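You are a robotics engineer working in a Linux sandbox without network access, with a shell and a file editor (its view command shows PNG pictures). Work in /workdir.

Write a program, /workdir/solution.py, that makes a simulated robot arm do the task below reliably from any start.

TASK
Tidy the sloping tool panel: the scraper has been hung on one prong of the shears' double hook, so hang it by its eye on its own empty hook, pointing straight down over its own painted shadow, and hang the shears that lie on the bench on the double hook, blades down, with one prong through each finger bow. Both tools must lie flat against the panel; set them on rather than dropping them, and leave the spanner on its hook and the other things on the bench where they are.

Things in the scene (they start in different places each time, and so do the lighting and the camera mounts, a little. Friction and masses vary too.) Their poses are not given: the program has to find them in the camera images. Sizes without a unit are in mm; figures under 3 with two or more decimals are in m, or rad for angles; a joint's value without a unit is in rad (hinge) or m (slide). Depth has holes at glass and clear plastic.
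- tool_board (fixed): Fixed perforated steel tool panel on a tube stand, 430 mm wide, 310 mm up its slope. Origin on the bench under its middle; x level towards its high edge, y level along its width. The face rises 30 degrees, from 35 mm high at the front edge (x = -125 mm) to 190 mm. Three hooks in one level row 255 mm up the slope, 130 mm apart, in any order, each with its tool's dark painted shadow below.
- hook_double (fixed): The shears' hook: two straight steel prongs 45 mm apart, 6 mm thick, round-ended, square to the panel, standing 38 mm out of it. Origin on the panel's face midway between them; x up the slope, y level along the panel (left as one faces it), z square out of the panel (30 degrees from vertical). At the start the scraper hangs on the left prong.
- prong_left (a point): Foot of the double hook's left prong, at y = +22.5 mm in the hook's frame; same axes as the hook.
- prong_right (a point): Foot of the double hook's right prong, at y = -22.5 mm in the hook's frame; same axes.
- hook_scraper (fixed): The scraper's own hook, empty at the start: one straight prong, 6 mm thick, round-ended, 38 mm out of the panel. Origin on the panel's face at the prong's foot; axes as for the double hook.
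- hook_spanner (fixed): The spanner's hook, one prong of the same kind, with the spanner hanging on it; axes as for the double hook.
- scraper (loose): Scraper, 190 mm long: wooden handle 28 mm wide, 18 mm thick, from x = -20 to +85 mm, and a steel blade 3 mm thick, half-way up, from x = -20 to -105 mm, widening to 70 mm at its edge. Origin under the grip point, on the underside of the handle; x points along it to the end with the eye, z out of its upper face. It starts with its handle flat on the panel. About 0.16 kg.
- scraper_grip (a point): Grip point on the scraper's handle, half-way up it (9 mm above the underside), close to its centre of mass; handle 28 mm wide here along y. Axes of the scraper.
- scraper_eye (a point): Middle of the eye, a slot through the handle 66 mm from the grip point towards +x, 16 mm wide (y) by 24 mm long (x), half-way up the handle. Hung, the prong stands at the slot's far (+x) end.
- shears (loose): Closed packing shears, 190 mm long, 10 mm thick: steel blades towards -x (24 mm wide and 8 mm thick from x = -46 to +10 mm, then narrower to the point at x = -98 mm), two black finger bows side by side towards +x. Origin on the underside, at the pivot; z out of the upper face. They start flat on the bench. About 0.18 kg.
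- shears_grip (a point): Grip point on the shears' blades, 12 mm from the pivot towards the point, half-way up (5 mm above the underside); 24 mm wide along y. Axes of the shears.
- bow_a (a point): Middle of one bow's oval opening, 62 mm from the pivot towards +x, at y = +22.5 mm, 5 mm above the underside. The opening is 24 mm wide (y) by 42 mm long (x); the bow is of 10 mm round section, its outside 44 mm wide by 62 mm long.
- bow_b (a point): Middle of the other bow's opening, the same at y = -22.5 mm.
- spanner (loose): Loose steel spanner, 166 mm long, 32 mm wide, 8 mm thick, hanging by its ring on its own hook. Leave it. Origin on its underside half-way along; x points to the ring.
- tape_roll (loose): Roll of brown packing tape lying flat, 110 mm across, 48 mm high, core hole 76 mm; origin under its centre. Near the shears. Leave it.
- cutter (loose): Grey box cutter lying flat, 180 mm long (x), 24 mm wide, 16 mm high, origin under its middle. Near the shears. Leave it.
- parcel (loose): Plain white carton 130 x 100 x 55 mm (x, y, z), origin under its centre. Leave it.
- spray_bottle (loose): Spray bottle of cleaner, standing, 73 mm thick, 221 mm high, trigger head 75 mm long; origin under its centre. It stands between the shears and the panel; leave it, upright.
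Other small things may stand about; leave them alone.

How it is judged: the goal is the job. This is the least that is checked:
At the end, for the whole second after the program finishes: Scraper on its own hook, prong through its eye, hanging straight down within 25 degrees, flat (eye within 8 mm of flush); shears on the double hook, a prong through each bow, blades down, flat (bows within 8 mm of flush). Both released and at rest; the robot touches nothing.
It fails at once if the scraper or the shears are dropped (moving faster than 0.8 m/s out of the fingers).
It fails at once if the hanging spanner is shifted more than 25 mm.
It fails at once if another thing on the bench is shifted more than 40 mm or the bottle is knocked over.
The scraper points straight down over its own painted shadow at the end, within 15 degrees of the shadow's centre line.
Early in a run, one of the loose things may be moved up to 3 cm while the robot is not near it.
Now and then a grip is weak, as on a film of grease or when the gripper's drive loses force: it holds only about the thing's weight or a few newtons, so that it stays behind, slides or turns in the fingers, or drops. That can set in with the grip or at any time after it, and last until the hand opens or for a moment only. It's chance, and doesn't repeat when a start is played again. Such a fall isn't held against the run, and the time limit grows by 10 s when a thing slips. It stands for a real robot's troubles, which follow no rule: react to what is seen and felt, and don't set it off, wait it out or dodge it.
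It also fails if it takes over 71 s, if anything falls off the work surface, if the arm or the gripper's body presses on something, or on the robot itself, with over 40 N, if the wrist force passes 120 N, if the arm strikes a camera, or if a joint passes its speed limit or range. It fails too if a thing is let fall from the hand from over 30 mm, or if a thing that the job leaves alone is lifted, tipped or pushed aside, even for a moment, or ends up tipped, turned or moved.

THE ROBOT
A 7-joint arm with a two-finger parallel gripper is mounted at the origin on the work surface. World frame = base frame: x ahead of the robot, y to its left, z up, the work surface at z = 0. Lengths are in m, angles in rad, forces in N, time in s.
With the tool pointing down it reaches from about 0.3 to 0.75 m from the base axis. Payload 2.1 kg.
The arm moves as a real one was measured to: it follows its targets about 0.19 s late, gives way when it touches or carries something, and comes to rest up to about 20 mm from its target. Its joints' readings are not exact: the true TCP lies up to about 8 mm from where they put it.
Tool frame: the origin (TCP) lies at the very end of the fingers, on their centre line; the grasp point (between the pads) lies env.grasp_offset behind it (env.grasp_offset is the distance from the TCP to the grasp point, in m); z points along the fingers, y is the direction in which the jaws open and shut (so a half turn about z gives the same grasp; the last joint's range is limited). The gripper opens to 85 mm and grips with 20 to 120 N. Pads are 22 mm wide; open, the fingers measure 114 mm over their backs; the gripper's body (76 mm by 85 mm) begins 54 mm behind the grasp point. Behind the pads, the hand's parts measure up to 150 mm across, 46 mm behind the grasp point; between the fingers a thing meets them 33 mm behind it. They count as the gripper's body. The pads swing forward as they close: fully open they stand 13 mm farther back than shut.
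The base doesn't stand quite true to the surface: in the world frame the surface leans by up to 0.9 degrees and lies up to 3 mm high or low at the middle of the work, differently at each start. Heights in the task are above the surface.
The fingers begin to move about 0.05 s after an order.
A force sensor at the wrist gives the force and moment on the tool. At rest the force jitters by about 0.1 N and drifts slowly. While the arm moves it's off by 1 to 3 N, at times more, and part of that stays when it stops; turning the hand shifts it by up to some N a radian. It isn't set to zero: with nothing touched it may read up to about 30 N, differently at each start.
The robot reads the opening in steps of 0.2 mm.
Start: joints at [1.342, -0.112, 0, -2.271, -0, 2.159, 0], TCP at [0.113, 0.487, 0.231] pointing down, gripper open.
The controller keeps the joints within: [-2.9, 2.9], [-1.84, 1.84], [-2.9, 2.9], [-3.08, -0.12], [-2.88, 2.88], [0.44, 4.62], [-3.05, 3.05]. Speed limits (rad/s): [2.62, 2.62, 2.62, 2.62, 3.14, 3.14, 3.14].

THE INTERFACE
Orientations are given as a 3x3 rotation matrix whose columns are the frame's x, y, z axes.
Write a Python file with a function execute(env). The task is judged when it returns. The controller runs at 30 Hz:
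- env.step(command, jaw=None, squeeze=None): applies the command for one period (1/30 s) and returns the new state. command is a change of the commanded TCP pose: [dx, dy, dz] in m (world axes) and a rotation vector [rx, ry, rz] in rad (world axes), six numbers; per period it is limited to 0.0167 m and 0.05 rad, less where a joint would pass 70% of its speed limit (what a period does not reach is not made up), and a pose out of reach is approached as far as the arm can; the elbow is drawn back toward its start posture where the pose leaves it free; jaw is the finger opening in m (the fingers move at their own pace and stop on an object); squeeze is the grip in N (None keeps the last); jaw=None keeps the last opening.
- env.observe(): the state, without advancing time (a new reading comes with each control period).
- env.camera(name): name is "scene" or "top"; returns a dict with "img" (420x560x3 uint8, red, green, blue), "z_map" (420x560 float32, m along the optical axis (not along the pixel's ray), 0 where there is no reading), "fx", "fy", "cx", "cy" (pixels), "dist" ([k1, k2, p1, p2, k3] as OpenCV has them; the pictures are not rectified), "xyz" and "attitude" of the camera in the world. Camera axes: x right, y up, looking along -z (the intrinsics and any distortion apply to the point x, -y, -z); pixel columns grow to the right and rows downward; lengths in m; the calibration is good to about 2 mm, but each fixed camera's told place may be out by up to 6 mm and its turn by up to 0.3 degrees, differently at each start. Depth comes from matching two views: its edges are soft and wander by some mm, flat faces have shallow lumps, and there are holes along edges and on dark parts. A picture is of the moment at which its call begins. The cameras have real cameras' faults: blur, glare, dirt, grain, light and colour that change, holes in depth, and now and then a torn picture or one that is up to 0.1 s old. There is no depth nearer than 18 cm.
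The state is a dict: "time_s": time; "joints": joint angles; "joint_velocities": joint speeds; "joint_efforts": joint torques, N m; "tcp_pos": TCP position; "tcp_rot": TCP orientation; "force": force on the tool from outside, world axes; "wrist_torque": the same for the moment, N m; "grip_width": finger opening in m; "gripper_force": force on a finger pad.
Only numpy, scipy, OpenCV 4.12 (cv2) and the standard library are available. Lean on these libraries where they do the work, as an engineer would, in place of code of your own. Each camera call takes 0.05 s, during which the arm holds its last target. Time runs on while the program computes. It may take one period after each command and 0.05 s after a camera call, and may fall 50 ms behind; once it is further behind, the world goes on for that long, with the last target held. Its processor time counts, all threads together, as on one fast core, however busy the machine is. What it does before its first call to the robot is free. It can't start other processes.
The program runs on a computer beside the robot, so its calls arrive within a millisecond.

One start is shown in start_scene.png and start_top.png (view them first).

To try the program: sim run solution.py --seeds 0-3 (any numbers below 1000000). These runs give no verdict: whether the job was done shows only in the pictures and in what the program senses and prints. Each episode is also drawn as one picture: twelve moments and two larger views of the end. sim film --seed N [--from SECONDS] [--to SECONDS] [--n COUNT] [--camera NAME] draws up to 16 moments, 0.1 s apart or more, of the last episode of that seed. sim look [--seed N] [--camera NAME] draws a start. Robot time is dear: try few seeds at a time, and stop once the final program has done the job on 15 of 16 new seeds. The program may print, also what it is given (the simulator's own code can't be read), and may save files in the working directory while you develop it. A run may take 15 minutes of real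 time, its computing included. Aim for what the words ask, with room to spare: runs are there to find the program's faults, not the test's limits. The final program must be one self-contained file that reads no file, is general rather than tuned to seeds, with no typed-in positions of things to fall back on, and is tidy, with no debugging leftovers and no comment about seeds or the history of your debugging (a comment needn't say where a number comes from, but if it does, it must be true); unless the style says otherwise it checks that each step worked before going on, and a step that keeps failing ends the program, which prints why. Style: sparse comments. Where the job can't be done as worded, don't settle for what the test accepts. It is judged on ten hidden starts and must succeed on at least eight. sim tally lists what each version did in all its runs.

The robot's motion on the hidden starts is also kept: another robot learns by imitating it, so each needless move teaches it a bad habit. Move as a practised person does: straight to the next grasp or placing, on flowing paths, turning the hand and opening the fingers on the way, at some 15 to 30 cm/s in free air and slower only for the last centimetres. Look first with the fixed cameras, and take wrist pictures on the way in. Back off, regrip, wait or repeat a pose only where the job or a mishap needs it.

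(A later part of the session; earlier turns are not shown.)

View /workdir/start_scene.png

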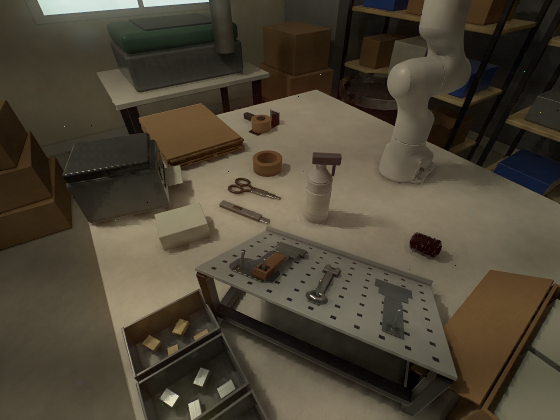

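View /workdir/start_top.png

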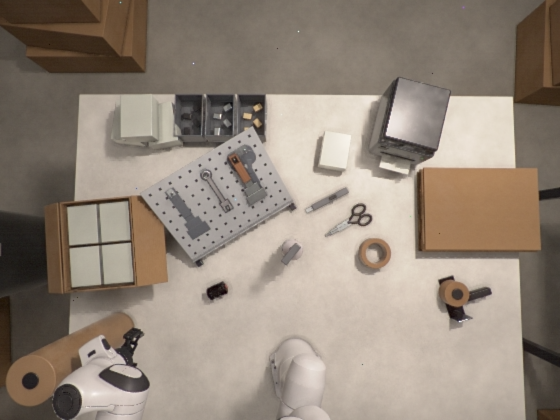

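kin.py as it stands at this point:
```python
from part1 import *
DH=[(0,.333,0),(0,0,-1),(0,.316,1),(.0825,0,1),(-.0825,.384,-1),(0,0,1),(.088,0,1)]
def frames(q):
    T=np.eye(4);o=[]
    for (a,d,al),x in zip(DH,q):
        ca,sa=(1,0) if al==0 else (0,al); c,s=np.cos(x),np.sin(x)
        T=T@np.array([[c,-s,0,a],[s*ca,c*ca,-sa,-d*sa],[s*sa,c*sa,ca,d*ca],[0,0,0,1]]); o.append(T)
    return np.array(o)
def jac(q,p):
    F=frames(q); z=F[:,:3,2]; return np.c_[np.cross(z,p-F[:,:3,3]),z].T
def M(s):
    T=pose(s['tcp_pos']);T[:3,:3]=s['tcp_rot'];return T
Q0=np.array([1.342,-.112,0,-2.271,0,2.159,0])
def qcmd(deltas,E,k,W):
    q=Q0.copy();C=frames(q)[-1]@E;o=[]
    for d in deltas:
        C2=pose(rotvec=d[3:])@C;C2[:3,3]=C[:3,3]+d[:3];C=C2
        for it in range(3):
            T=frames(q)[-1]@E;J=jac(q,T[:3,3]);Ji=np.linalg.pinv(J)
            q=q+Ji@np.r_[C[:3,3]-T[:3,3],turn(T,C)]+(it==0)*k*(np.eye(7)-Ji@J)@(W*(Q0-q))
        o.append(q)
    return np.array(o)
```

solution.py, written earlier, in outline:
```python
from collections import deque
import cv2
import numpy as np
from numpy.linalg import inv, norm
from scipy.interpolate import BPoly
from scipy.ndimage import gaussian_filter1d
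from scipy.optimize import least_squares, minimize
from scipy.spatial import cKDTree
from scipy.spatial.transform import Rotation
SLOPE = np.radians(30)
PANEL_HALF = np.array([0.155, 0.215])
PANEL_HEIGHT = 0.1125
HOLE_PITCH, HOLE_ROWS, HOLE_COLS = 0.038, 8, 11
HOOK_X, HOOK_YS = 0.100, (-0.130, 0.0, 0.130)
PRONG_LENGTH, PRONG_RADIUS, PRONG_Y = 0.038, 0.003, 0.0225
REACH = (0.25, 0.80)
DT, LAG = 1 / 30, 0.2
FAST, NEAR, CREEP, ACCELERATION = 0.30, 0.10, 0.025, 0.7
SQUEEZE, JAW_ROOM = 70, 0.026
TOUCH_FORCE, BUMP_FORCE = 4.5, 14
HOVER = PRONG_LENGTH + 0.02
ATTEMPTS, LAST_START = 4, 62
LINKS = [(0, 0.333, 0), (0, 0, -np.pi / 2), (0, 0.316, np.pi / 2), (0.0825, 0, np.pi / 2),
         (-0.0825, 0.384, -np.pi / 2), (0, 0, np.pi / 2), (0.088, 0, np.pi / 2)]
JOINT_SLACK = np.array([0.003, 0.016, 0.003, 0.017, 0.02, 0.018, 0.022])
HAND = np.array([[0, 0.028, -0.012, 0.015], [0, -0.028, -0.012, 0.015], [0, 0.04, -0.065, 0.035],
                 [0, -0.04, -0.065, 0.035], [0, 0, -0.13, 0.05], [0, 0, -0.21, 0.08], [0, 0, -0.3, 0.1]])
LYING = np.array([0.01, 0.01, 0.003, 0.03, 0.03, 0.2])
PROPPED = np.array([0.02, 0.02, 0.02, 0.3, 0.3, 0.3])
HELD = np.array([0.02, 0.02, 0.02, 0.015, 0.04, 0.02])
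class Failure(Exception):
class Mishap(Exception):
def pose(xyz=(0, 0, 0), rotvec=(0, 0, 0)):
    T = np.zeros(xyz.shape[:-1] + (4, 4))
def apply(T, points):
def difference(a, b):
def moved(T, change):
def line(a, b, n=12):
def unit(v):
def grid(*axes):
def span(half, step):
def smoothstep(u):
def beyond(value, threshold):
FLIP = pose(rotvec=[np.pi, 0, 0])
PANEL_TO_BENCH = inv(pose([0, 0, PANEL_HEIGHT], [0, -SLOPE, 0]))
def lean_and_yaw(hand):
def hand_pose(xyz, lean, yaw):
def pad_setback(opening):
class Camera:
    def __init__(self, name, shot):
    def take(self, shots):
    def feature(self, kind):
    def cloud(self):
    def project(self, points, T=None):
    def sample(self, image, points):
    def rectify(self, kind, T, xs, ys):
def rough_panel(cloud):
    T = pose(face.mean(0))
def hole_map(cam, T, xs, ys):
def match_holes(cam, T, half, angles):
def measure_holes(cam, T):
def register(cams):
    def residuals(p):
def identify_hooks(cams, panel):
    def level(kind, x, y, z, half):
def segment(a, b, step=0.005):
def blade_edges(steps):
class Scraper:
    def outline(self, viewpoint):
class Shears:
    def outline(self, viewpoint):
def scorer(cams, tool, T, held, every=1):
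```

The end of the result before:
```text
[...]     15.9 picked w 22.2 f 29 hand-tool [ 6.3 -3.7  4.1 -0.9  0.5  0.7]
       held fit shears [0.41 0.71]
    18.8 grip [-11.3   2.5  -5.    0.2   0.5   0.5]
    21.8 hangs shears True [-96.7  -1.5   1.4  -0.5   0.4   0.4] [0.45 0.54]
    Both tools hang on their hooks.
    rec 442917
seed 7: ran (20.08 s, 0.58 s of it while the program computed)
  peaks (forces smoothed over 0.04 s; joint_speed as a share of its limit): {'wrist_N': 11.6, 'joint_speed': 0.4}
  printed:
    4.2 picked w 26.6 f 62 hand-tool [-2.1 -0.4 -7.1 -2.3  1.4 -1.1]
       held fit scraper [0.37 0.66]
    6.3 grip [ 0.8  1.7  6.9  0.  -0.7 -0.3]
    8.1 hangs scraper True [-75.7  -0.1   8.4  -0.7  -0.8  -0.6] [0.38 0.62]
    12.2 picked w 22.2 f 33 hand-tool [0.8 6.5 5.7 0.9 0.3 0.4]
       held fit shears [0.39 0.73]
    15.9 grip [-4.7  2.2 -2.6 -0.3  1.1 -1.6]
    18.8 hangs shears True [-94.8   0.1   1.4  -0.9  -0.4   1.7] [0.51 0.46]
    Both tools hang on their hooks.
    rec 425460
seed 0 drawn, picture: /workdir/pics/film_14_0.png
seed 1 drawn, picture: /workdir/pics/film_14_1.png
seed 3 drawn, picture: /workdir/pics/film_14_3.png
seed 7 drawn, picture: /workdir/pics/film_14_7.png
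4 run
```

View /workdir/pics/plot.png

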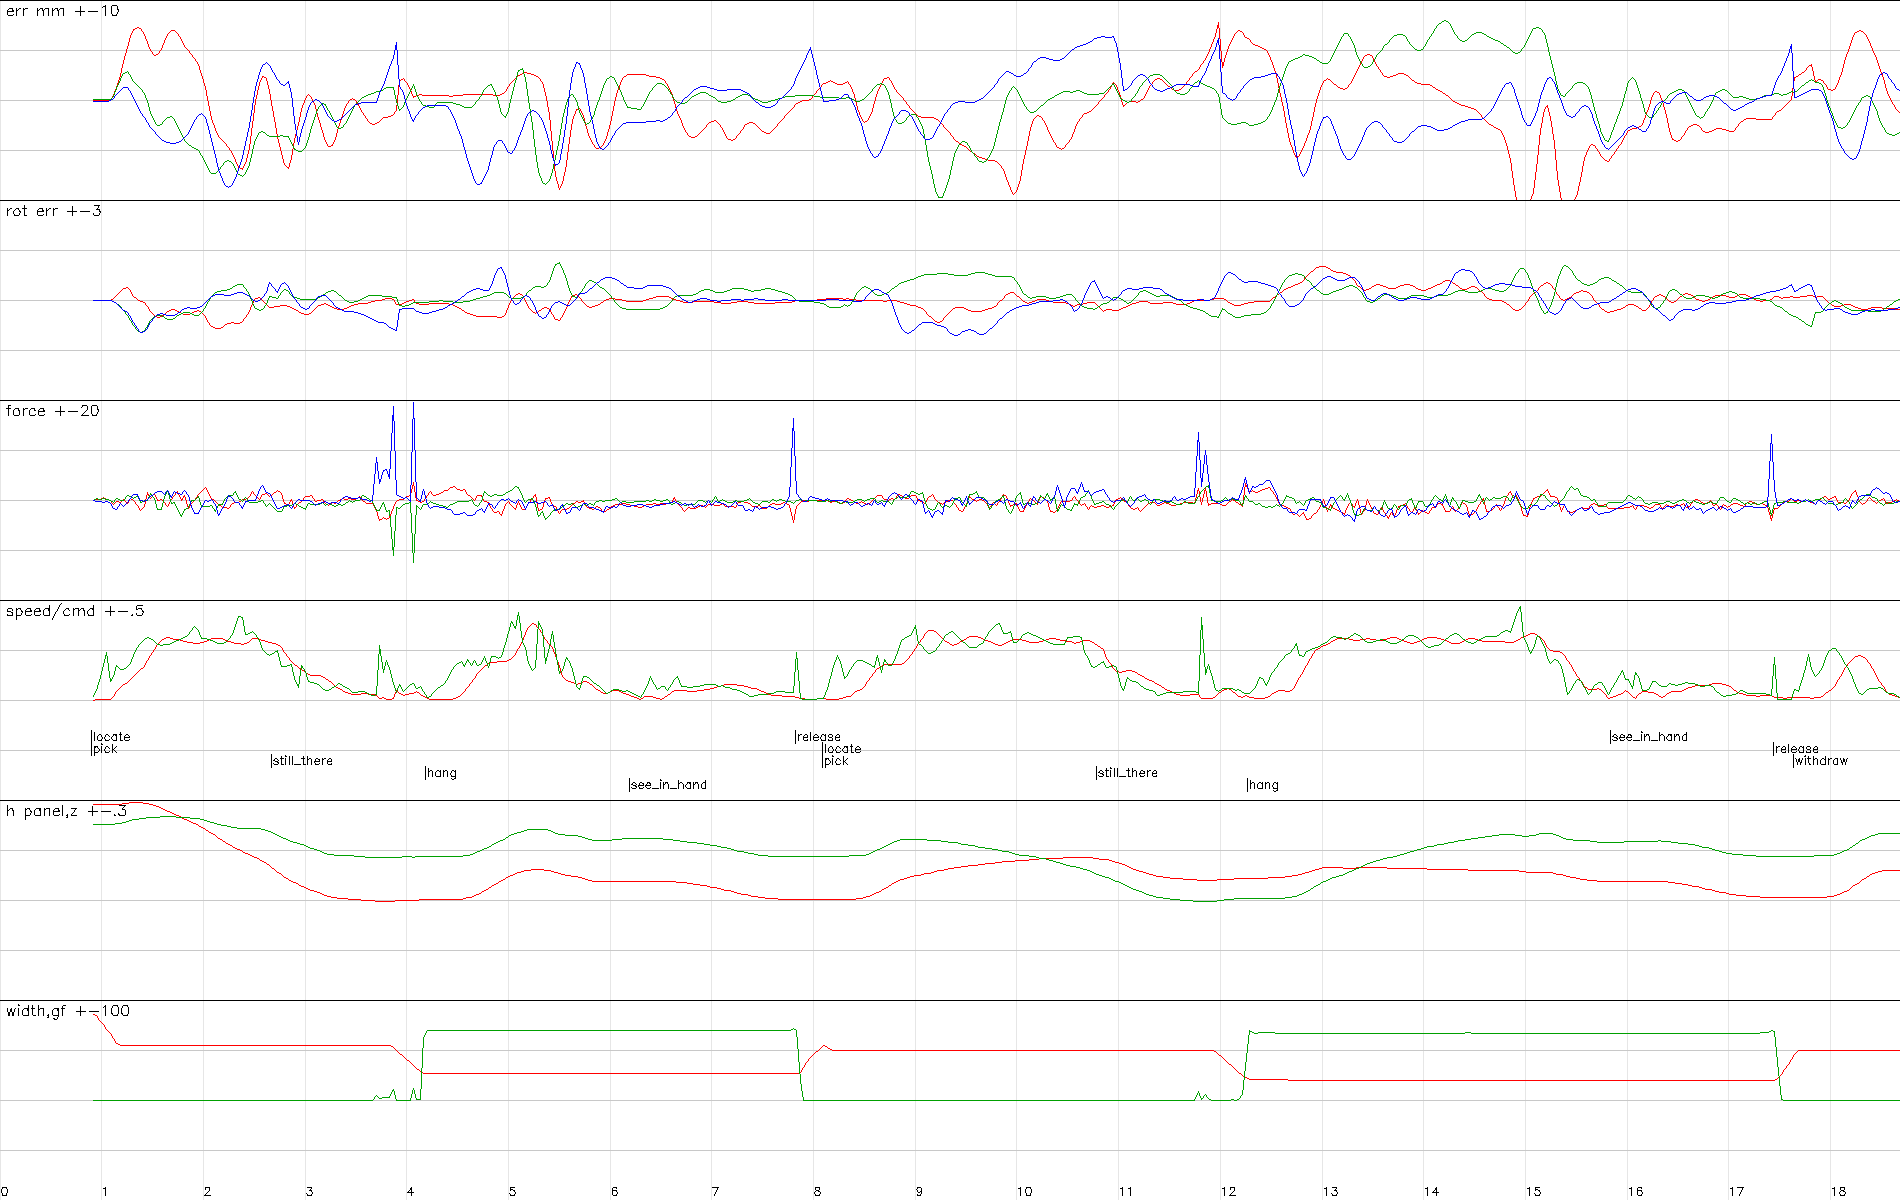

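```bash
cd /workdir; cat > det.py <<'E'
import sys,pickle,numpy as np
import solution as S
np.set_printoptions(suppress=True,linewidth=200,precision=1,floatmode='fixed')
R=pickle.load(open(f'data/r{sys.argv[1]}.pkl','rb')); t0,t1=float(sys.argv[2]),float(sys.argv[3])
F=R['panel'] if sys.argv[4]=='p' else R['panel']@S.PANEL_TO_BENCH
st=[s for s in R['steps'] if t0<=s[2]['time_s']<=t1]; f0=st[0][2]['force']; I=np.linalg.inv(F)
for c,j,s,ref,h in st: print('%.2f'%s['time_s'],S.apply(I,ref[:3,3])*1e3,S.apply(I,s['tcp_pos'])*1e3,(s['force']-f0)@F[:3,:3],'%.1f %.0f'%(s['grip_width']*1e3,s['gripper_force']))
E
python3 det.py 0 11.4 12.7 b; echo; python3 det.py 1 11.4 12.7 b; echo; python3 det.py 7 11.6 12.7 b; echo;  python3 det.py 3 3.5 4.6 p
```

```text
11.43 [-260.1 -428.8   -4.5] [-258.6 -429.5    4.3] [0.0 0.0 0.0] 49.9 0
11.46 [-260.1 -428.8   -5.4] [-258.4 -428.9    3.3] [0.5 0.4 0.5] 49.9 0
11.49 [-260.1 -428.8   -6.2] [-258.2 -428.4    2.2] [ 0.1  1.3 -0.1] 49.9 0
11.53 [-260.1 -428.8   -7.0] [-258.0 -427.9    1.2] [0.1 1.0 0.4] 49.9 0
11.56 [-260.1 -428.8   -7.9] [-257.9 -427.7    0.3] [-0.0  1.1  1.1] 49.9 0
11.59 [-260.1 -428.8   -8.7] [-257.8 -427.7   -0.6] [-2.4  3.8 13.5] 49.9 8
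11.62 [-257.8 -427.7   -0.2] [-257.7 -428.0   -0.5] [-3.4  6.0  6.8] 49.9 3
11.66 [-257.8 -427.7    1.0] [-257.4 -428.2   -0.5] [-0.1  1.9  3.8] 49.9 1
11.69 [-257.8 -427.7    2.3] [-257.2 -428.3   -0.4] [-3.1  3.0  5.2] 49.9 2
11.72 [-257.8 -427.7    3.4] [-256.9 -428.4   -0.1] [-0.3  0.9  0.8] 49.9 0
11.76 [-257.8 -427.7    3.8] [-256.1 -428.8    0.5] [-0.1  0.5  0.6] 48.5 0
11.79 [-257.8 -427.7    3.8] [-255.0 -429.4    1.5] [-0.2  0.5 -0.1] 45.8 0
11.82 [-257.8 -427.7    3.8] [-253.8 -429.9    2.9] [-0.6  0.5  1.0] 42.8 0
11.86 [-257.8 -427.7    3.8] [-252.8 -430.2    4.4] [-0.3  0.3  1.3] 39.8 0
11.89 [-257.8 -427.7    3.8] [-252.1 -430.2    5.7] [ 0.7 -0.2  0.5] 36.9 0
11.93 [-257.8 -427.7    3.8] [-251.8 -429.9    6.8] [0.7 0.3 1.5] 33.7 0
11.96 [-257.8 -427.7    3.8] [-251.8 -429.6    7.6] [ 1.0 -0.7  0.6] 30.7 1
11.99 [-257.8 -427.7    3.8] [-252.1 -429.4    8.2] [0.5 1.0 1.1] 27.7 0
12.03 [-257.8 -427.7    3.8] [-252.6 -429.4    8.4] [ 0.4 -0.1  0.6] 24.7 0
12.06 [-257.8 -427.7    3.8] [-253.0 -429.6    8.5] [0.7 2.7 7.5] 22.2 32
12.09 [-257.9 -427.7    4.0] [-253.1 -429.7    8.8] [1.3 1.4 4.1] 20.2 70
12.12 [-257.9 -427.7    4.3] [-253.3 -429.6    8.8] [1.2 0.3 4.1] 19.9 68
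12.16 [-257.9 -427.7    5.1] [-253.5 -429.6    8.7] [1.2 0.7 4.3] 19.9 68
12.19 [-257.9 -427.7    6.3] [-253.5 -429.5    8.7] [1.3 0.3 4.5] 19.9 68
12.22 [-257.9 -427.7    8.2] [-253.7 -429.5    8.7] [1.2 0.5 5.0] 19.9 68
12.26 [-257.9 -427.7   10.8] [-254.0 -429.4    8.7] [1.7 0.6 4.8] 19.9 67
12.29 [-257.9 -427.7   14.2] [-254.5 -429.1    8.7] [1.5 0.3 5.0] 19.9 67
12.32 [-258.0 -427.7   18.3] [-255.6 -428.3    8.5] [0.9 0.7 3.5] 22.2 26
12.36 [-258.0 -427.7   22.9] [-256.9 -427.4    8.2] [1.5 0.8 2.3] 22.9 20
12.39 [-258.0 -427.7   27.8] [-258.1 -426.5    8.2] [0.3 1.0 0.7] 22.9 20
12.43 [-257.7 -427.5   32.8] [-259.2 -425.6    8.5] [ 0.0  1.7 -1.2] 22.9 20
12.46 [-256.0 -426.5   37.7] [-260.1 -424.9    9.2] [-0.5  1.8 -1.3] 22.9 20
12.49 [-253.4 -424.9   42.6] [-260.5 -424.5   10.5] [-0.2  2.3 -1.6] 22.9 17
12.53 [-250.1 -422.8   47.7] [-260.5 -424.5   12.8] [ 0.1  1.7 -0.7] 21.5 0
12.56 [-246.1 -420.2   53.2] [-259.9 -424.8   16.3] [ 0.0  1.9 -0.7] 16.0 0
12.59 [-241.5 -417.0   58.8] [-258.8 -425.0   20.8] [-0.7  1.5 -0.8] 10.8 0
12.62 [-236.4 -413.3   64.8] [-257.1 -424.9   26.4] [-0.8  0.6 -0.2] 5.3 0
12.66 [-257.1 -424.9   26.5] [-254.7 -424.1   32.9] [-0.7 -0.6  0.5] 0.9 0
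12.69 [-257.1 -424.9   26.8] [-251.7 -422.6   39.8] [-1.2 -0.5  0.3] 0.0 0

11.41 [-412.3 -435.2    2.2] [-410.5 -433.1   11.3] [0.0 0.0 0.0] 49.9 0
11.44 [-412.3 -435.2    1.4] [-410.6 -433.5    9.6] [-1.2 -0.5  0.8] 49.9 0
11.47 [-412.3 -435.2    0.5] [-410.8 -433.8    8.2] [-0.7 -0.4  0.7] 49.9 0
11.51 [-412.3 -435.2   -0.3] [-411.1 -434.1    7.0] [-0.8 -0.6  0.8] 49.9 0
11.54 [-412.3 -435.2   -1.1] [-411.2 -434.3    5.9] [-1.5  0.1  1.6] 49.9 0
11.57 [-412.3 -435.2   -2.0] [-411.3 -434.4    5.0] [-1.1  0.0  1.4] 49.9 0
11.61 [-412.3 -435.2   -2.8] [-411.2 -434.4    4.2] [-1.4  0.4  1.3] 49.9 0
11.64 [-412.3 -435.2   -3.6] [-410.9 -434.4    3.4] [-1.2 -0.2  1.5] 49.9 0
11.68 [-412.3 -435.2   -4.5] [-410.6 -434.3    2.6] [-4.4  0.3  9.4] 49.9 5
11.71 [-410.6 -434.3    3.1] [-410.6 -434.5    2.7] [-2.0  1.2  3.9] 49.9 1
11.74 [-410.6 -434.3    4.2] [-410.5 -434.7    2.7] [-2.4  0.9  6.1] 49.9 2
11.78 [-410.6 -434.3    5.5] [-410.5 -434.8    2.8] [-2.9  2.6  5.4] 49.9 2
11.81 [-410.6 -434.3    6.6] [-410.1 -435.1    3.0] [-1.3  0.7  1.0] 49.9 0
11.84 [-410.6 -434.3    7.1] [-409.4 -435.6    3.4] [-1.4  0.1  1.7] 48.5 0
11.88 [-410.6 -434.3    7.1] [-408.4 -436.3    4.3] [-1.4  0.6  1.3] 45.8 0
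11.91 [-410.6 -434.3    7.1] [-407.3 -437.2    5.6] [-0.9  0.6  1.7] 42.8 0
11.94 [-410.6 -434.3    7.1] [-406.4 -438.1    7.3] [-0.6 -0.7  1.7] 39.8 0
11.97 [-410.6 -434.3    7.1] [-405.7 -438.6    9.0] [-1.1 -1.3  2.1] 36.9 0
12.01 [-410.6 -434.3    7.1] [-405.4 -438.7   10.5] [-0.3 -1.3  1.7] 33.7 0
12.04 [-410.6 -434.3    7.1] [-405.4 -438.5   11.7] [-0.2 -0.0  1.7] 30.7 0
12.07 [-410.6 -434.3    7.1] [-405.7 -438.0   12.5] [-0.7  0.6  0.9] 27.7 1
12.11 [-410.6 -434.3    7.1] [-406.1 -437.6   12.9] [-0.8  0.4  1.6] 24.7 0
12.14 [-410.6 -434.3    7.1] [-406.5 -437.4   13.0] [-0.1  1.3  5.5] 22.0 24
12.18 [-410.6 -434.3    7.1] [-406.6 -437.4   13.2] [-0.9  1.9  7.5] 19.7 56
12.21 [-410.6 -434.3    7.2] [-406.7 -437.3   13.3] [0.1 0.1 4.6] 18.1 69
12.24 [-410.6 -434.3    7.5] [-406.7 -437.3   13.3] [ 0.1 -0.4  6.2] 17.9 68
12.28 [-410.6 -434.3    8.3] [-406.8 -437.2   13.3] [ 0.4 -0.7  6.3] 17.9 68
12.31 [-410.6 -434.3    9.5] [-406.8 -437.2   13.2] [ 0.5 -0.7  6.3] 17.9 69
12.34 [-410.7 -434.3   11.4] [-406.8 -437.2   13.3] [ 0.4 -1.1  6.0] 17.9 69
12.38 [-410.7 -434.3   14.0] [-407.0 -437.1   13.2] [ 0.3 -1.2  6.4] 17.9 69
12.41 [-410.7 -434.3   17.4] [-407.2 -436.8   13.2] [ 0.2 -1.4  7.7] 17.9 69
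12.44 [-410.7 -434.4   21.5] [-407.7 -436.2   13.2] [ 0.4 -1.6  6.8] 17.9 69
12.47 [-410.8 -434.4   26.1] [-408.4 -435.4   13.3] [-0.1 -0.8  5.0] 17.9 69
12.51 [-410.7 -434.3   30.9] [-409.3 -434.4   13.5] [-0.3  0.0  4.3] 17.9 68
12.54 [-409.5 -433.7   35.7] [-410.4 -432.9   13.7] [-6.4 13.6 35.8] 16.5 27
12.57 [-410.4 -432.9   13.8] [-411.4 -432.4   15.9] [-0.3  0.0  2.4] 11.0 0
12.61 [-410.4 -433.0   14.1] [-411.9 -431.9   18.4] [-0.9  0.5  1.3] 5.7 0

11.62 [-315.5 -506.4   -3.3] [-315.3 -505.9    3.7] [0.0 0.0 0.0] 49.9 0
11.65 [-315.5 -506.4   -4.1] [-315.0 -505.8    3.0] [ 0.3  0.6 -0.1] 49.9 0
11.68 [-315.5 -506.4   -4.9] [-314.6 -505.6    2.4] [0.2 0.3 0.3] 49.9 0
11.72 [-315.5 -506.4   -5.8] [-314.2 -505.2    1.7] [-0.0  0.2  0.5] 49.9 0
11.75 [-315.5 -506.4   -6.6] [-313.8 -504.8    1.0] [-0.0  0.3  0.3] 49.9 0
11.78 [-315.5 -506.4   -7.4] [-313.5 -504.5    0.2] [-4.0  1.6 13.0] 49.9 8
11.82 [-313.5 -504.5    0.7] [-313.5 -504.7    0.4] [-1.4  2.7  2.0] 49.9 1
11.85 [-313.5 -504.5    1.8] [-313.3 -505.0    0.3] [-1.8  3.4  9.8] 49.9 6
11.88 [-313.5 -504.5    3.1] [-313.2 -505.1    0.5] [-2.3  3.8  3.3] 49.9 2
11.92 [-313.5 -504.5    4.2] [-312.9 -505.2    0.7] [ 0.2  0.8 -0.2] 49.9 0
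11.95 [-313.5 -504.5    4.7] [-312.5 -505.4    1.0] [ 0.4  0.6 -0.6] 48.5 0
11.98 [-313.5 -504.5    4.7] [-311.8 -505.8    1.8] [ 0.5  0.7 -0.9] 45.8 0
12.02 [-313.5 -504.5    4.7] [-311.0 -506.2    3.0] [ 0.2  0.8 -0.7] 42.8 0
12.05 [-313.5 -504.5    4.7] [-310.0 -506.6    4.4] [ 0.1  1.5 -0.6] 39.8 0
12.08 [-313.5 -504.5    4.7] [-309.0 -506.9    5.9] [ 0.5  0.8 -0.3] 36.9 0
12.12 [-313.5 -504.5    4.7] [-308.2 -507.0    7.2] [0.6 1.2 0.5] 33.7 0
12.15 [-313.5 -504.5    4.7] [-307.8 -506.9    8.1] [0.6 0.9 0.1] 30.7 0
12.18 [-313.5 -504.5    4.7] [-307.8 -506.8    8.7] [ 0.2  0.9 -0.2] 27.7 0
12.22 [-313.5 -504.5    4.7] [-308.2 -506.8    9.0] [-1.3 -0.1  1.4] 24.7 5
12.25 [-313.5 -504.5    4.7] [-308.9 -506.8    9.1] [1.4 1.8 5.6] 22.2 33
12.28 [-313.5 -504.5    4.8] [-309.2 -507.0    9.4] [1.5 0.7 1.9] 20.2 69
12.32 [-313.5 -504.5    5.2] [-309.7 -507.0    9.4] [1.2 0.6 3.4] 20.2 67
12.35 [-313.5 -504.5    5.9] [-309.9 -507.0    9.3] [1.0 0.0 2.9] 20.2 67
12.38 [-313.5 -504.5    7.2] [-310.1 -506.9    9.3] [0.9 0.2 3.6] 20.2 67
12.42 [-313.5 -504.5    9.0] [-310.2 -506.7    9.3] [ 1.2 -0.3  3.8] 20.2 67
12.45 [-313.5 -504.5   11.7] [-310.4 -506.5    9.3] [ 0.9 -0.4  4.7] 20.2 67
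12.48 [-313.6 -504.5   15.1] [-310.9 -506.0    9.2] [ 1.0 -0.3  4.7] 20.2 67
12.52 [-313.6 -504.5   19.2] [-311.7 -505.3    9.3] [ 0.9 -0.4  3.4] 20.2 67
12.55 [-313.6 -504.5   23.7] [-312.7 -504.3    9.4] [0.7 0.0 1.5] 20.2 67
12.58 [-313.6 -504.5   28.4] [-313.8 -503.2    9.5] [ 0.4 -0.3 -1.1] 20.2 67
12.62 [-313.2 -504.2   33.2] [-314.9 -502.1    9.8] [ 0.8  0.5 -2.0] 20.2 67
12.65 [-311.1 -502.9   37.5] [-315.7 -501.2   10.4] [ 0.4  1.8 -2.2] 20.2 67
12.68 [-308.2 -501.0   41.7] [-316.2 -500.7   11.6] [ 0.6  1.4 -3.0] 19.9 67

3.51 [  24.8 -107.9   27.9] [ 20.6 -98.6  65.4] [0.0 0.0 0.0] 54.0 0
3.54 [  24.8 -107.9   24.0] [  20.6 -100.0   60.4] [-0.6  0.9 -1.0] 54.0 0
3.58 [  24.8 -107.9   20.5] [  20.5 -100.8   55.0] [-0.9  0.4 -0.5] 54.0 0
3.61 [  24.8 -107.9   17.3] [  20.2 -101.2   49.6] [-1.0 -0.3 -1.3] 54.0 0
3.64 [  24.8 -107.9   14.6] [  19.4 -100.9   44.3] [-0.4 -1.1 -1.4] 54.0 0
3.67 [  24.8 -107.9   12.1] [ 18.6 -99.8  39.1] [-1.0 -0.0 -1.6] 54.0 0
3.71 [  24.8 -107.9   10.0] [ 17.7 -98.3  34.2] [-0.4  0.4 -2.0] 54.0 0
3.74 [  24.8 -107.9    8.1] [ 17.1 -96.5  29.5] [-0.3  0.6 -1.3] 54.0 0
3.77 [  24.8 -107.9    6.5] [ 16.7 -95.1  25.3] [-0.4  0.6 -1.9] 54.0 0
3.81 [  24.8 -107.9    5.2] [ 16.7 -94.1  21.6] [-0.0  1.3 -2.7] 54.0 0
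3.84 [  24.8 -107.9    4.1] [ 17.0 -93.9  18.3] [-0.9  1.0 -2.1] 54.0 0
3.88 [  24.8 -107.9    3.1] [ 17.3 -94.4  15.5] [-1.2  1.3 -2.1] 54.0 0
3.91 [  24.8 -107.9    2.3] [ 17.7 -95.7  13.4] [-6.8  3.6 26.4] 54.0 16
3.94 [ 17.7 -95.7  13.9] [ 18.3 -98.9  13.3] [-2.2  0.2  5.6] 54.0 3
3.98 [ 17.8 -95.7  15.2] [  18.5 -100.8   13.2] [-1.7  0.0  3.4] 54.0 2
4.01 [ 17.8 -95.7  16.6] [  18.5 -101.8   13.0] [-1.1 -0.4  4.6] 54.0 2
4.04 [ 17.8 -95.7  17.9] [  18.4 -101.8   13.2] [-1.6 -1.9  1.9] 54.0 2
4.08 [ 17.8 -95.8  18.4] [  17.9 -100.7   13.6] [-2.0 -3.0  6.9] 52.7 4
4.11 [ 17.8 -95.8  18.4] [ 17.5 -98.2  14.7] [ 0.5 -1.9  2.0] 49.7 2
4.14 [ 17.8 -95.8  18.4] [ 16.8 -94.4  16.1] [-0.0 -1.0 -2.4] 46.7 0
4.17 [ 17.8 -95.8  18.4] [ 15.7 -89.6  17.3] [ 0.6  0.4 -1.9] 43.7 0
4.21 [ 17.8 -95.8  18.4] [ 14.6 -84.7  18.2] [ 0.5  0.9 -2.4] 40.8 0
4.24 [ 17.8 -95.8  18.4] [ 13.6 -80.9  18.8] [-0.5  1.6 -2.0] 37.8 0
4.28 [ 17.8 -95.8  18.4] [ 12.8 -78.7  19.2] [-0.7  2.0 -1.7] 34.8 0
4.31 [ 17.8 -95.8  18.4] [ 12.3 -78.7  19.5] [-1.5  2.0 -1.6] 31.8 0
4.34 [ 17.8 -95.8  18.4] [ 12.1 -80.4  19.8] [-1.4  1.0 -2.0] 28.9 0
4.38 [ 17.8 -95.8  18.4] [ 11.9 -83.2  20.1] [-0.9  0.4 -1.4] 25.9 0
4.41 [ 17.8 -95.8  18.4] [ 11.6 -86.4  20.4] [-0.8  0.2 -1.9] 22.7 0
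4.44 [ 17.8 -95.8  18.4] [ 11.5 -89.3  20.7] [-1.5 -0.4 -1.0] 18.1 0
4.47 [ 17.8 -95.8  18.4] [ 11.8 -91.3  21.0] [-1.0 -0.5 -1.1] 13.3 0
4.51 [ 17.8 -95.8  18.4] [ 12.4 -92.0  21.1] [-1.1 -1.0 -1.3] 8.2 0
4.54 [ 17.8 -95.8  18.4] [ 13.1 -91.4  21.0] [-1.0 -0.2 -1.2] 3.2 0
4.58 [ 13.2 -91.4  21.1] [ 13.6 -89.7  20.6] [-0.4 -0.1 -0.9] 0.2 0
```

```bash
cd /workdir; python3 plot.py 3; cat > t11.py <<'E'
import sys,pickle,numpy as np
from kin import *
np.set_printoptions(suppress=True,linewidth=200,precision=2,floatmode='fixed')
R=pickle.load(open(f'data/r{sys.argv[1]}.pkl','rb'))
for c,j,s,ref,h in R['steps'][::3]:
    if float(sys.argv[2])<s['time_s']<float(sys.argv[3]): print('%.2f'%s['time_s'],s['joints'],s['joint_velocities'],np.linalg.svd(jac(s['joints'],s['tcp_pos']))[1][-1].round(3),np.array([np.linalg.norm(c[:3])*1e3,np.linalg.norm(c[3:])*100]))
E
python3 t11.py 3 0 8
```

View /workdir/pics/plot.png

```text
0.93 [ 1.34 -0.11 -0.00 -2.27  0.00  2.16 -0.00] [-0.00  0.00 -0.00 -0.00 -0.00 -0.00  0.00] 0.21 [0.71 0.02]
1.02 [ 1.34 -0.11 -0.00 -2.27 -0.00  2.16 -0.00] [-0.00  0.00  0.00  0.00  0.00  0.00  0.00] 0.21 [5.71 0.35]
1.12 [ 1.34 -0.11 -0.00 -2.27  0.00  2.16 -0.00] [ 0.00 -0.01 -0.01  0.04  0.00 -0.00  0.00] 0.21 [3.86 0.81]
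1.23 [ 1.34 -0.11 -0.00 -2.27 -0.00  2.16 -0.00] [-0.01 -0.07 -0.04  0.08 -0.03 -0.10 -0.07] 0.21 [9.68 1.62]
1.32 [ 1.34 -0.12 -0.01 -2.27 -0.01  2.14 -0.01] [-0.09 -0.14 -0.07 -0.09 -0.14 -0.19  0.00] 0.21 [9.79 4.26]
1.43 [ 1.32 -0.14 -0.02 -2.28 -0.02  2.13 -0.00] [-0.19 -0.21 -0.12 -0.15 -0.10  0.10  0.11] 0.211 [10.79  1.66]
1.52 [ 1.30 -0.17 -0.03 -2.30 -0.04  2.15  0.01] [-0.29 -0.35 -0.17 -0.24 -0.27  0.09  0.08] 0.212 [10.18  1.78]
1.62 [ 1.27 -0.21 -0.05 -2.33 -0.07  2.16  0.02] [-0.35 -0.45 -0.18 -0.45 -0.31  0.19  0.10] 0.214 [8.63 2.28]
1.73 [ 1.23 -0.25 -0.07 -2.38 -0.10  2.19  0.03] [-0.39 -0.44 -0.17 -0.57 -0.28  0.42  0.16] 0.217 [9.73 1.78]
1.82 [ 1.19 -0.29 -0.08 -2.44 -0.13  2.23  0.04] [-0.40 -0.34 -0.15 -0.49 -0.31  0.42  0.14] 0.219 [10.29  2.04]
1.93 [ 1.15 -0.32 -0.10 -2.48 -0.16  2.27  0.06] [-0.42 -0.27 -0.17 -0.38 -0.29  0.41  0.12] 0.22 [10.22  2.08]
2.02 [ 1.11 -0.35 -0.12 -2.52 -0.19  2.32  0.07] [-0.46 -0.22 -0.20 -0.35 -0.26  0.48  0.07] 0.22 [9.74 1.80]
2.12 [ 1.06 -0.36 -0.14 -2.55 -0.21  2.37  0.07] [-0.50 -0.17 -0.21 -0.35 -0.26  0.52  0.03] 0.219 [9.14 1.91]
2.23 [ 1.01 -0.38 -0.16 -2.59 -0.24  2.42  0.07] [-0.49 -0.10 -0.20 -0.32 -0.21  0.56  0.01] 0.218 [10.07  1.97]
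2.33 [ 0.96 -0.38 -0.18 -2.61 -0.26  2.48  0.07] [-0.47 -0.02 -0.22 -0.24 -0.16  0.60 -0.00] 0.215 [10.68  1.53]
2.42 [ 0.91 -0.38 -0.20 -2.64 -0.27  2.54  0.07] [-0.44  0.00 -0.27 -0.20 -0.15  0.59  0.00] 0.211 [11.51  0.45]
2.52 [ 0.87 -0.38 -0.23 -2.65 -0.28  2.60  0.06] [-0.38  0.12 -0.35 -0.16 -0.08  0.58 -0.26] 0.206 [9.98 2.27]
2.62 [ 0.84 -0.36 -0.27 -2.67 -0.29  2.66  0.03] [-0.33  0.32 -0.37 -0.08  0.00  0.71 -0.23] 0.197 [10.19  2.35]
2.73 [ 0.81 -0.32 -0.31 -2.67 -0.28  2.74  0.02] [-0.27  0.38 -0.37  0.00  0.12  0.75 -0.18] 0.181 [10.04  2.94]
2.83 [ 0.79 -0.28 -0.35 -2.67 -0.24  2.80 -0.02] [ 0.00  0.34 -0.55  0.09  0.76  0.59 -0.58] 0.159 [15.19  2.27]
2.92 [ 0.79 -0.25 -0.41 -2.65 -0.16  2.86 -0.10] [ 0.05  0.39 -0.58  0.30  0.88  0.60 -0.93] 0.133 [10.32  1.16]
3.02 [ 0.81 -0.20 -0.47 -2.61 -0.05  2.92 -0.20] [ 0.30  0.49 -0.67  0.30  1.33  0.42 -1.19] 0.106 [9.70 1.32]
3.12 [ 0.86 -0.15 -0.54 -2.59  0.11  2.95 -0.34] [ 0.54  0.58 -0.69  0.28  1.93  0.29 -1.61] 0.08 [12.27  1.22]
3.23 [ 0.90 -0.09 -0.60 -2.55  0.32  2.97 -0.52] [ 0.38  0.62 -0.38  0.42  2.13  0.16 -1.82] 0.061 [10.09  0.42]
3.38 [ 0.92  0.01 -0.61 -2.47  0.63  2.98 -0.78] [-0.10  0.67 -0.00  0.61  1.53 -0.01 -1.41] 0.057 [7.93 1.13]
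3.48 [ 0.89  0.07 -0.60 -2.41  0.75  2.96 -0.90] [-0.40  0.61  0.32  0.52  1.07 -0.26 -0.98] 0.065 [5.71 0.26]
3.58 [ 0.84  0.13 -0.55 -2.37  0.86  2.95 -0.99] [-0.54  0.59  0.60  0.40  0.97 -0.03 -0.81] 0.076 [3.37 0.23]
3.67 [ 0.80  0.18 -0.50 -2.33  0.93  2.95 -1.04] [-0.41  0.46  0.53  0.28  0.55  0.00 -0.39] 0.082 [2.61 0.32]
3.77 [ 0.76  0.22 -0.44 -2.31  0.98  2.95 -1.08] [-0.38  0.35  0.49  0.25  0.44  0.03 -0.32] 0.087 [2.20 0.26]
3.88 [ 0.72  0.25 -0.40 -2.28  1.01  2.95 -1.11] [-0.38  0.25  0.38  0.22  0.26  0.06 -0.25] 0.089 [1.77 0.34]
3.98 [ 0.69  0.26 -0.37 -2.27  1.02  2.96 -1.12] [-0.33  0.02  0.25  0.06  0.00  0.00 -0.08] 0.088 [16.60  1.85]
4.08 [ 0.67  0.26 -0.36 -2.28  1.00  2.96 -1.11] [ 0.06 -0.13 -0.01 -0.16 -0.82  0.01  0.64] 0.089 [1.91 1.35]
4.17 [ 0.69  0.24 -0.36 -2.30  0.92  2.96 -1.03] [ 0.10 -0.23  0.10 -0.25 -0.27 -0.01  0.50] 0.088 [6.38 0.69]
4.28 [ 0.68  0.22 -0.34 -2.32  0.93  2.97 -1.02] [-0.15 -0.08  0.23 -0.10  0.18  0.09 -0.09] 0.086 [3.43 1.05]
4.38 [ 0.66  0.22 -0.33 -2.32  0.93  2.97 -1.03] [-0.22  0.00  0.06  0.01 -0.05  0.01 -0.09] 0.084 [5.31 0.65]
4.47 [ 0.64  0.22 -0.32 -2.32  0.92  2.97 -1.04] [-0.24  0.00  0.16  0.04 -0.06 -0.00 -0.01] 0.085 [3.42 0.43]
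4.58 [ 0.62  0.22 -0.29 -2.32  0.92  2.97 -1.04] [-0.14  0.00  0.24  0.01 -0.02 -0.00  0.00] 0.086 [12.07  1.66]
4.67 [ 0.61  0.22 -0.28 -2.32  0.91  2.97 -1.03] [ 0.00 -0.00  0.06 -0.07 -0.35 -0.00  0.28] 0.086 [5.35 0.57]
4.78 [ 0.61  0.22 -0.28 -2.33  0.87  2.97 -0.99] [-0.04 -0.08  0.00 -0.12 -0.39 -0.00  0.44] 0.087 [3.56 0.53]
4.88 [ 0.60  0.20 -0.28 -2.34  0.84  2.97 -0.96] [-0.10 -0.21  0.01 -0.16 -0.21  0.00  0.15] 0.086 [3.19 0.45]
4.97 [ 0.59  0.17 -0.27 -2.36  0.81  2.97 -0.94] [-0.08 -0.29  0.00 -0.17 -0.50  0.00  0.33] 0.084 [2.80 0.59]
5.08 [ 0.59  0.14 -0.27 -2.38  0.75  2.97 -0.90] [-0.05 -0.31  0.01 -0.18 -0.52 -0.05  0.49] 0.083 [1.87 0.17]
5.17 [ 0.58  0.12 -0.27 -2.40  0.71  2.97 -0.86] [-0.08 -0.26  0.05 -0.19 -0.27 -0.04  0.23] 0.083 [3.14 0.41]
5.28 [ 0.57  0.10 -0.26 -2.41  0.70  2.97 -0.85] [-0.14 -0.11  0.09 -0.08  0.01  0.00  0.00] 0.083 [2.74 0.13]
5.38 [ 0.56  0.09 -0.25 -2.41  0.70  2.97 -0.85] [-0.16  0.01  0.12  0.00  0.00  0.01  0.00] 0.083 [1.79 0.38]
5.62 [ 0.53  0.10 -0.22 -2.41  0.70  2.97 -0.85] [-0.04  0.01  0.07  0.02  0.00 -0.00  0.00] 0.084 [4.26 0.54]
5.72 [ 0.53  0.10 -0.22 -2.41  0.70  2.97 -0.85] [-0.07  0.00  0.03  0.01 -0.02  0.00 -0.00] 0.085 [8.80 1.06]
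5.83 [ 0.52  0.10 -0.22 -2.41  0.68  2.97 -0.85] [-0.09 -0.02 -0.00  0.06 -0.24  0.00  0.10] 0.085 [2.11 0.88]
5.92 [ 0.51  0.09 -0.21 -2.40  0.67  2.97 -0.84] [-0.13 -0.05  0.07  0.07 -0.01 -0.00 -0.00] 0.086 [6.28 1.51]
6.03 [ 0.49  0.09 -0.20 -2.39  0.69  2.97 -0.86] [-0.23  0.07  0.21  0.05  0.48  0.01 -0.44] 0.086 [5.47 0.71]
6.12 [ 0.46  0.11 -0.18 -2.38  0.73  2.97 -0.90] [-0.25  0.23  0.21  0.16  0.30  0.09 -0.38] 0.086 [10.10  0.52]
6.22 [ 0.43  0.14 -0.14 -2.36  0.78  2.98 -0.96] [-0.41  0.45  0.46  0.39  0.72  0.15 -0.63] 0.085 [5.63 0.81]
6.33 [ 0.40  0.19 -0.10 -2.32  0.84  3.00 -1.01] [-0.26  0.55  0.37  0.34  0.31  0.11 -0.28] 0.086 [2.74 0.52]
6.42 [ 0.38  0.24 -0.07 -2.29  0.85  3.01 -1.01] [-0.13  0.40  0.23  0.16  0.04  0.22  0.00] 0.086 [3.52 0.73]
6.53 [ 0.36  0.27 -0.05 -2.28  0.86  3.03 -1.02] [-0.24  0.14  0.26  0.11  0.17  0.11 -0.15] 0.084 [1.69 0.40]
6.62 [ 0.34  0.27 -0.02 -2.27  0.87  3.03 -1.03] [-0.22 -0.01  0.17  0.08 -0.01  0.00 -0.07] 0.084 [3.95 0.46]
6.72 [ 0.32  0.27 -0.01 -2.26  0.87  3.03 -1.04] [-0.13  0.01  0.11  0.03  0.00  0.00 -0.00] 0.085 [2.03 0.23]
6.83 [ 0.31  0.28  0.00 -2.26  0.87  3.03 -1.04] [-0.12  0.08  0.17  0.00 -0.00  0.01 -0.01] 0.085 [2.45 0.43]
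6.92 [ 0.30  0.29  0.02 -2.26  0.87  3.04 -1.04] [-0.12  0.12  0.17  0.06  0.00  0.11  0.00] 0.085 [0.73 0.12]
7.03 [ 0.28  0.29  0.04 -2.26  0.87  3.05 -1.04] [-0.15  0.03  0.14  0.05 -0.00  0.03 -0.01] 0.084 [4.19 0.46]
7.12 [ 0.28  0.29  0.04 -2.26  0.87  3.05 -1.04] [ 0.00 -0.03 -0.00 -0.03 -0.15  0.10  0.04] 0.084 [1.28 0.52]
7.22 [ 0.28  0.29  0.04 -2.27  0.85  3.05 -1.02] [-0.00 -0.08  0.01 -0.11 -0.15  0.00  0.17] 0.084 [1.56 0.28]
7.33 [ 0.28  0.28  0.04 -2.27  0.85  3.05 -1.01] [-0.02 -0.04  0.04 -0.06 -0.01  0.03  0.03] 0.083 [1.70 0.21]
7.42 [ 0.27  0.28  0.05 -2.28  0.84  3.05 -1.01] [-0.05 -0.03  0.02 -0.03 -0.12 -0.03  0.06] 0.083 [0.83 0.17]
7.53 [ 0.27  0.28  0.05 -2.28  0.83  3.05 -1.00] [-0.07 -0.00  0.07 -0.01 -0.07  0.01  0.07] 0.084 [1.66 0.49]
7.62 [ 0.26  0.28  0.06 -2.28  0.82  3.05 -1.00] [-0.07 -0.00  0.08 -0.01 -0.05  0.00  0.08] 0.084 [2.68 0.27]
7.72 [ 0.25  0.27  0.06 -2.28  0.81  3.05 -0.99] [-0.03 -0.05  0.01 -0.04 -0.19 -0.03  0.14] 0.085 [5.55 0.21]
7.83 [ 0.25  0.26  0.06 -2.29  0.79  3.04 -0.97] [-0.05 -0.19  0.00 -0.13 -0.27 -0.08  0.25] 0.086 [5.40 0.10]
7.92 [ 0.24  0.24  0.06 -2.31  0.76  3.03 -0.94] [-0.03 -0.37 -0.05 -0.23 -0.37 -0.15  0.33] 0.087 [6.30 0.10]
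```

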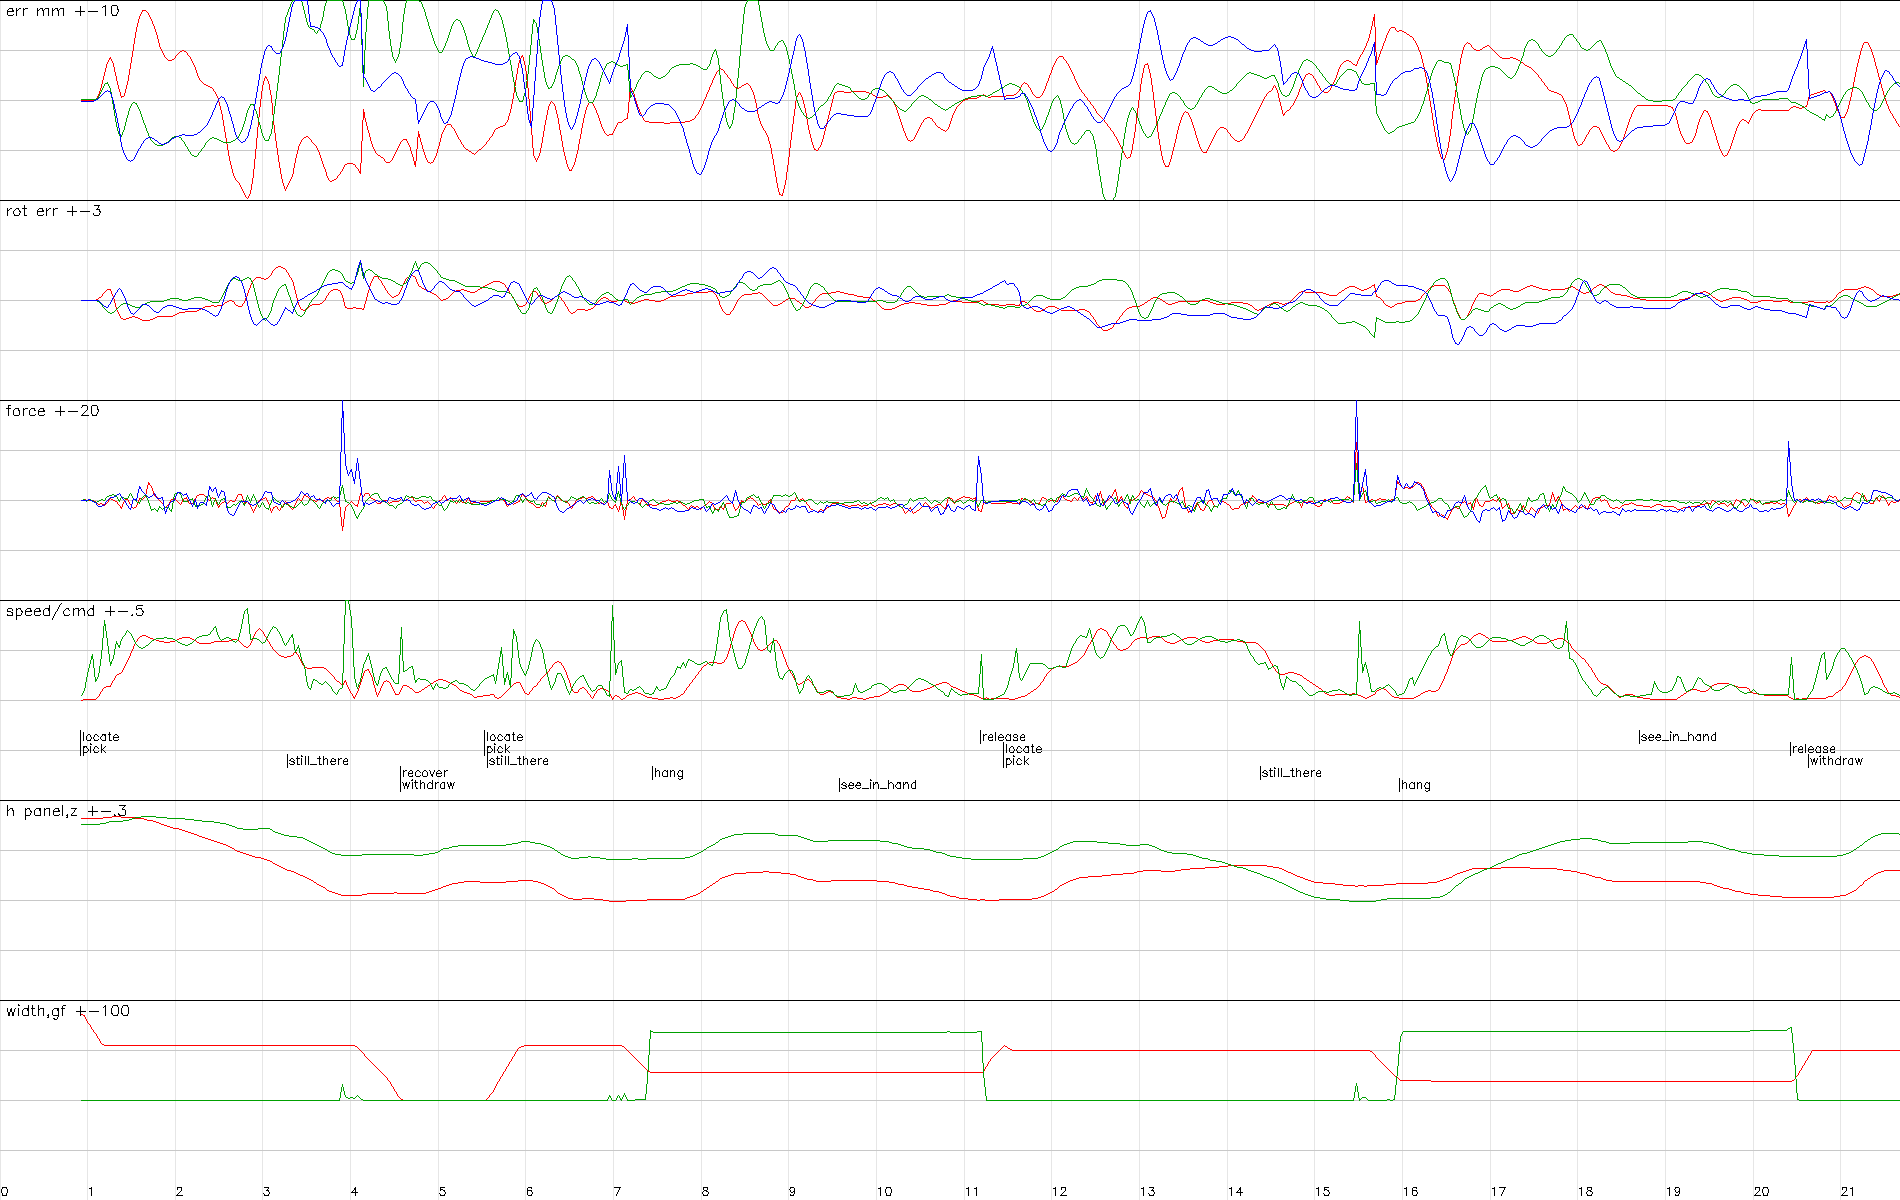

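```bash
cd /workdir; cat > t12.py <<'E'
import numpy as np,pickle
import solution as S
from kin import jac,frames,Q0,M
np.set_printoptions(suppress=True,linewidth=200,precision=4)
# sent pose minus reached pose, explained per joint: lag, inertia, friction, sag
A=[];B=[]
for sd in(0,1,2,7):
    R=pickle.load(open(f'data/r{sd}.pkl','rb')); st=R['steps']; C=frames(Q0)[-1]@S.pose([0,0,.2804]); Cs=[]
    for s in st: C=S.moved(C,s[0]); Cs.append(C)
    t=np.array([s[2]['time_s'] for s in st]); qd=np.array([s[2]['joint_velocities'] for s in st]); qdd=np.gradient(qd,t,axis=0); f=np.array([s[2]['force'] for s in st])
    a=[];b=[]
    for i in range(20,len(st)):
        s=st[i][2]
        if t[i]>19 or t[i]-t[i-3]>.11 or np.abs(f[i-3:i+3]-np.median(f,0)).max()>5 or min(abs(qd[i,[1,3]]))<.02: continue
        J=jac(s['joints'],s['tcp_pos']); e=S.difference(M(s),Cs[i-1]); g=np.tanh(qd[i]/.01)
        a.append(np.c_[J*qd[i],J*qdd[i],J*g,J[:,[1,3]],J[:,[1,3]]*(s['joint_efforts'][[1,3]]-[-28,23.7]),J[:,[1,3]]*st[i][4]]*np.array([1,1,1,.25,.25,.25])[:,None]); b.append(e*[1,1,1,.25,.25,.25])
    a=np.vstack(a);b=np.concatenate(b); x=np.linalg.lstsq(a,b,rcond=None)[0]; print(sd,np.std(a@x-b),'\n c',x[:7],'\n m',x[7:14],'\n d',x[14:21],'\n b',x[21:]); 
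E
python3 t12.py
```

```text
0 0.00415810069842794 
 c [0.1348 0.1694 0.1491 0.1886 0.1295 0.1507 0.1442] 
 m [0.0106 0.0124 0.0108 0.0124 0.0055 0.0123 0.0075] 
 d [0.0027 0.0033 0.0012 0.0003 0.0106 0.0219 0.0157] 
 b [-0.0134 -0.0016  0.0001  0.0004 -0.0081 -0.0012]
1 0.0035559802502594605 
 c [0.1316 0.1994 0.1387 0.2097 0.1384 0.15   0.1545] 
 m [0.0113 0.0191 0.0074 0.0181 0.0061 0.0134 0.0076] 
 d [0.0027 0.0091 0.0032 0.0091 0.0107 0.023  0.0102] 
 b [-0.024  -0.0049 -0.0011 -0.002  -0.0048  0.0034]
2 0.003555957731494599 
 c [0.136  0.168  0.1346 0.186  0.1382 0.1473 0.1551] 
 m [0.0109 0.0192 0.012  0.018  0.007  0.0146 0.0087] 
 d [0.003  0.0146 0.0035 0.0119 0.0076 0.02   0.0121] 
 b [-0.0248 -0.0071 -0.0014 -0.0016 -0.0082  0.0005]
7 0.003686015676974589 
 c [0.1317 0.1651 0.1358 0.1581 0.1603 0.1642 0.164 ] 
 m [0.0118 0.0131 0.0088 0.0133 0.0043 0.0105 0.0075] 
 d [0.0024 0.0178 0.001  0.0205 0.0076 0.0117 0.0151] 
 b [-0.0207 -0.0018 -0.0004  0.0009 -0.0065  0.    ]
```

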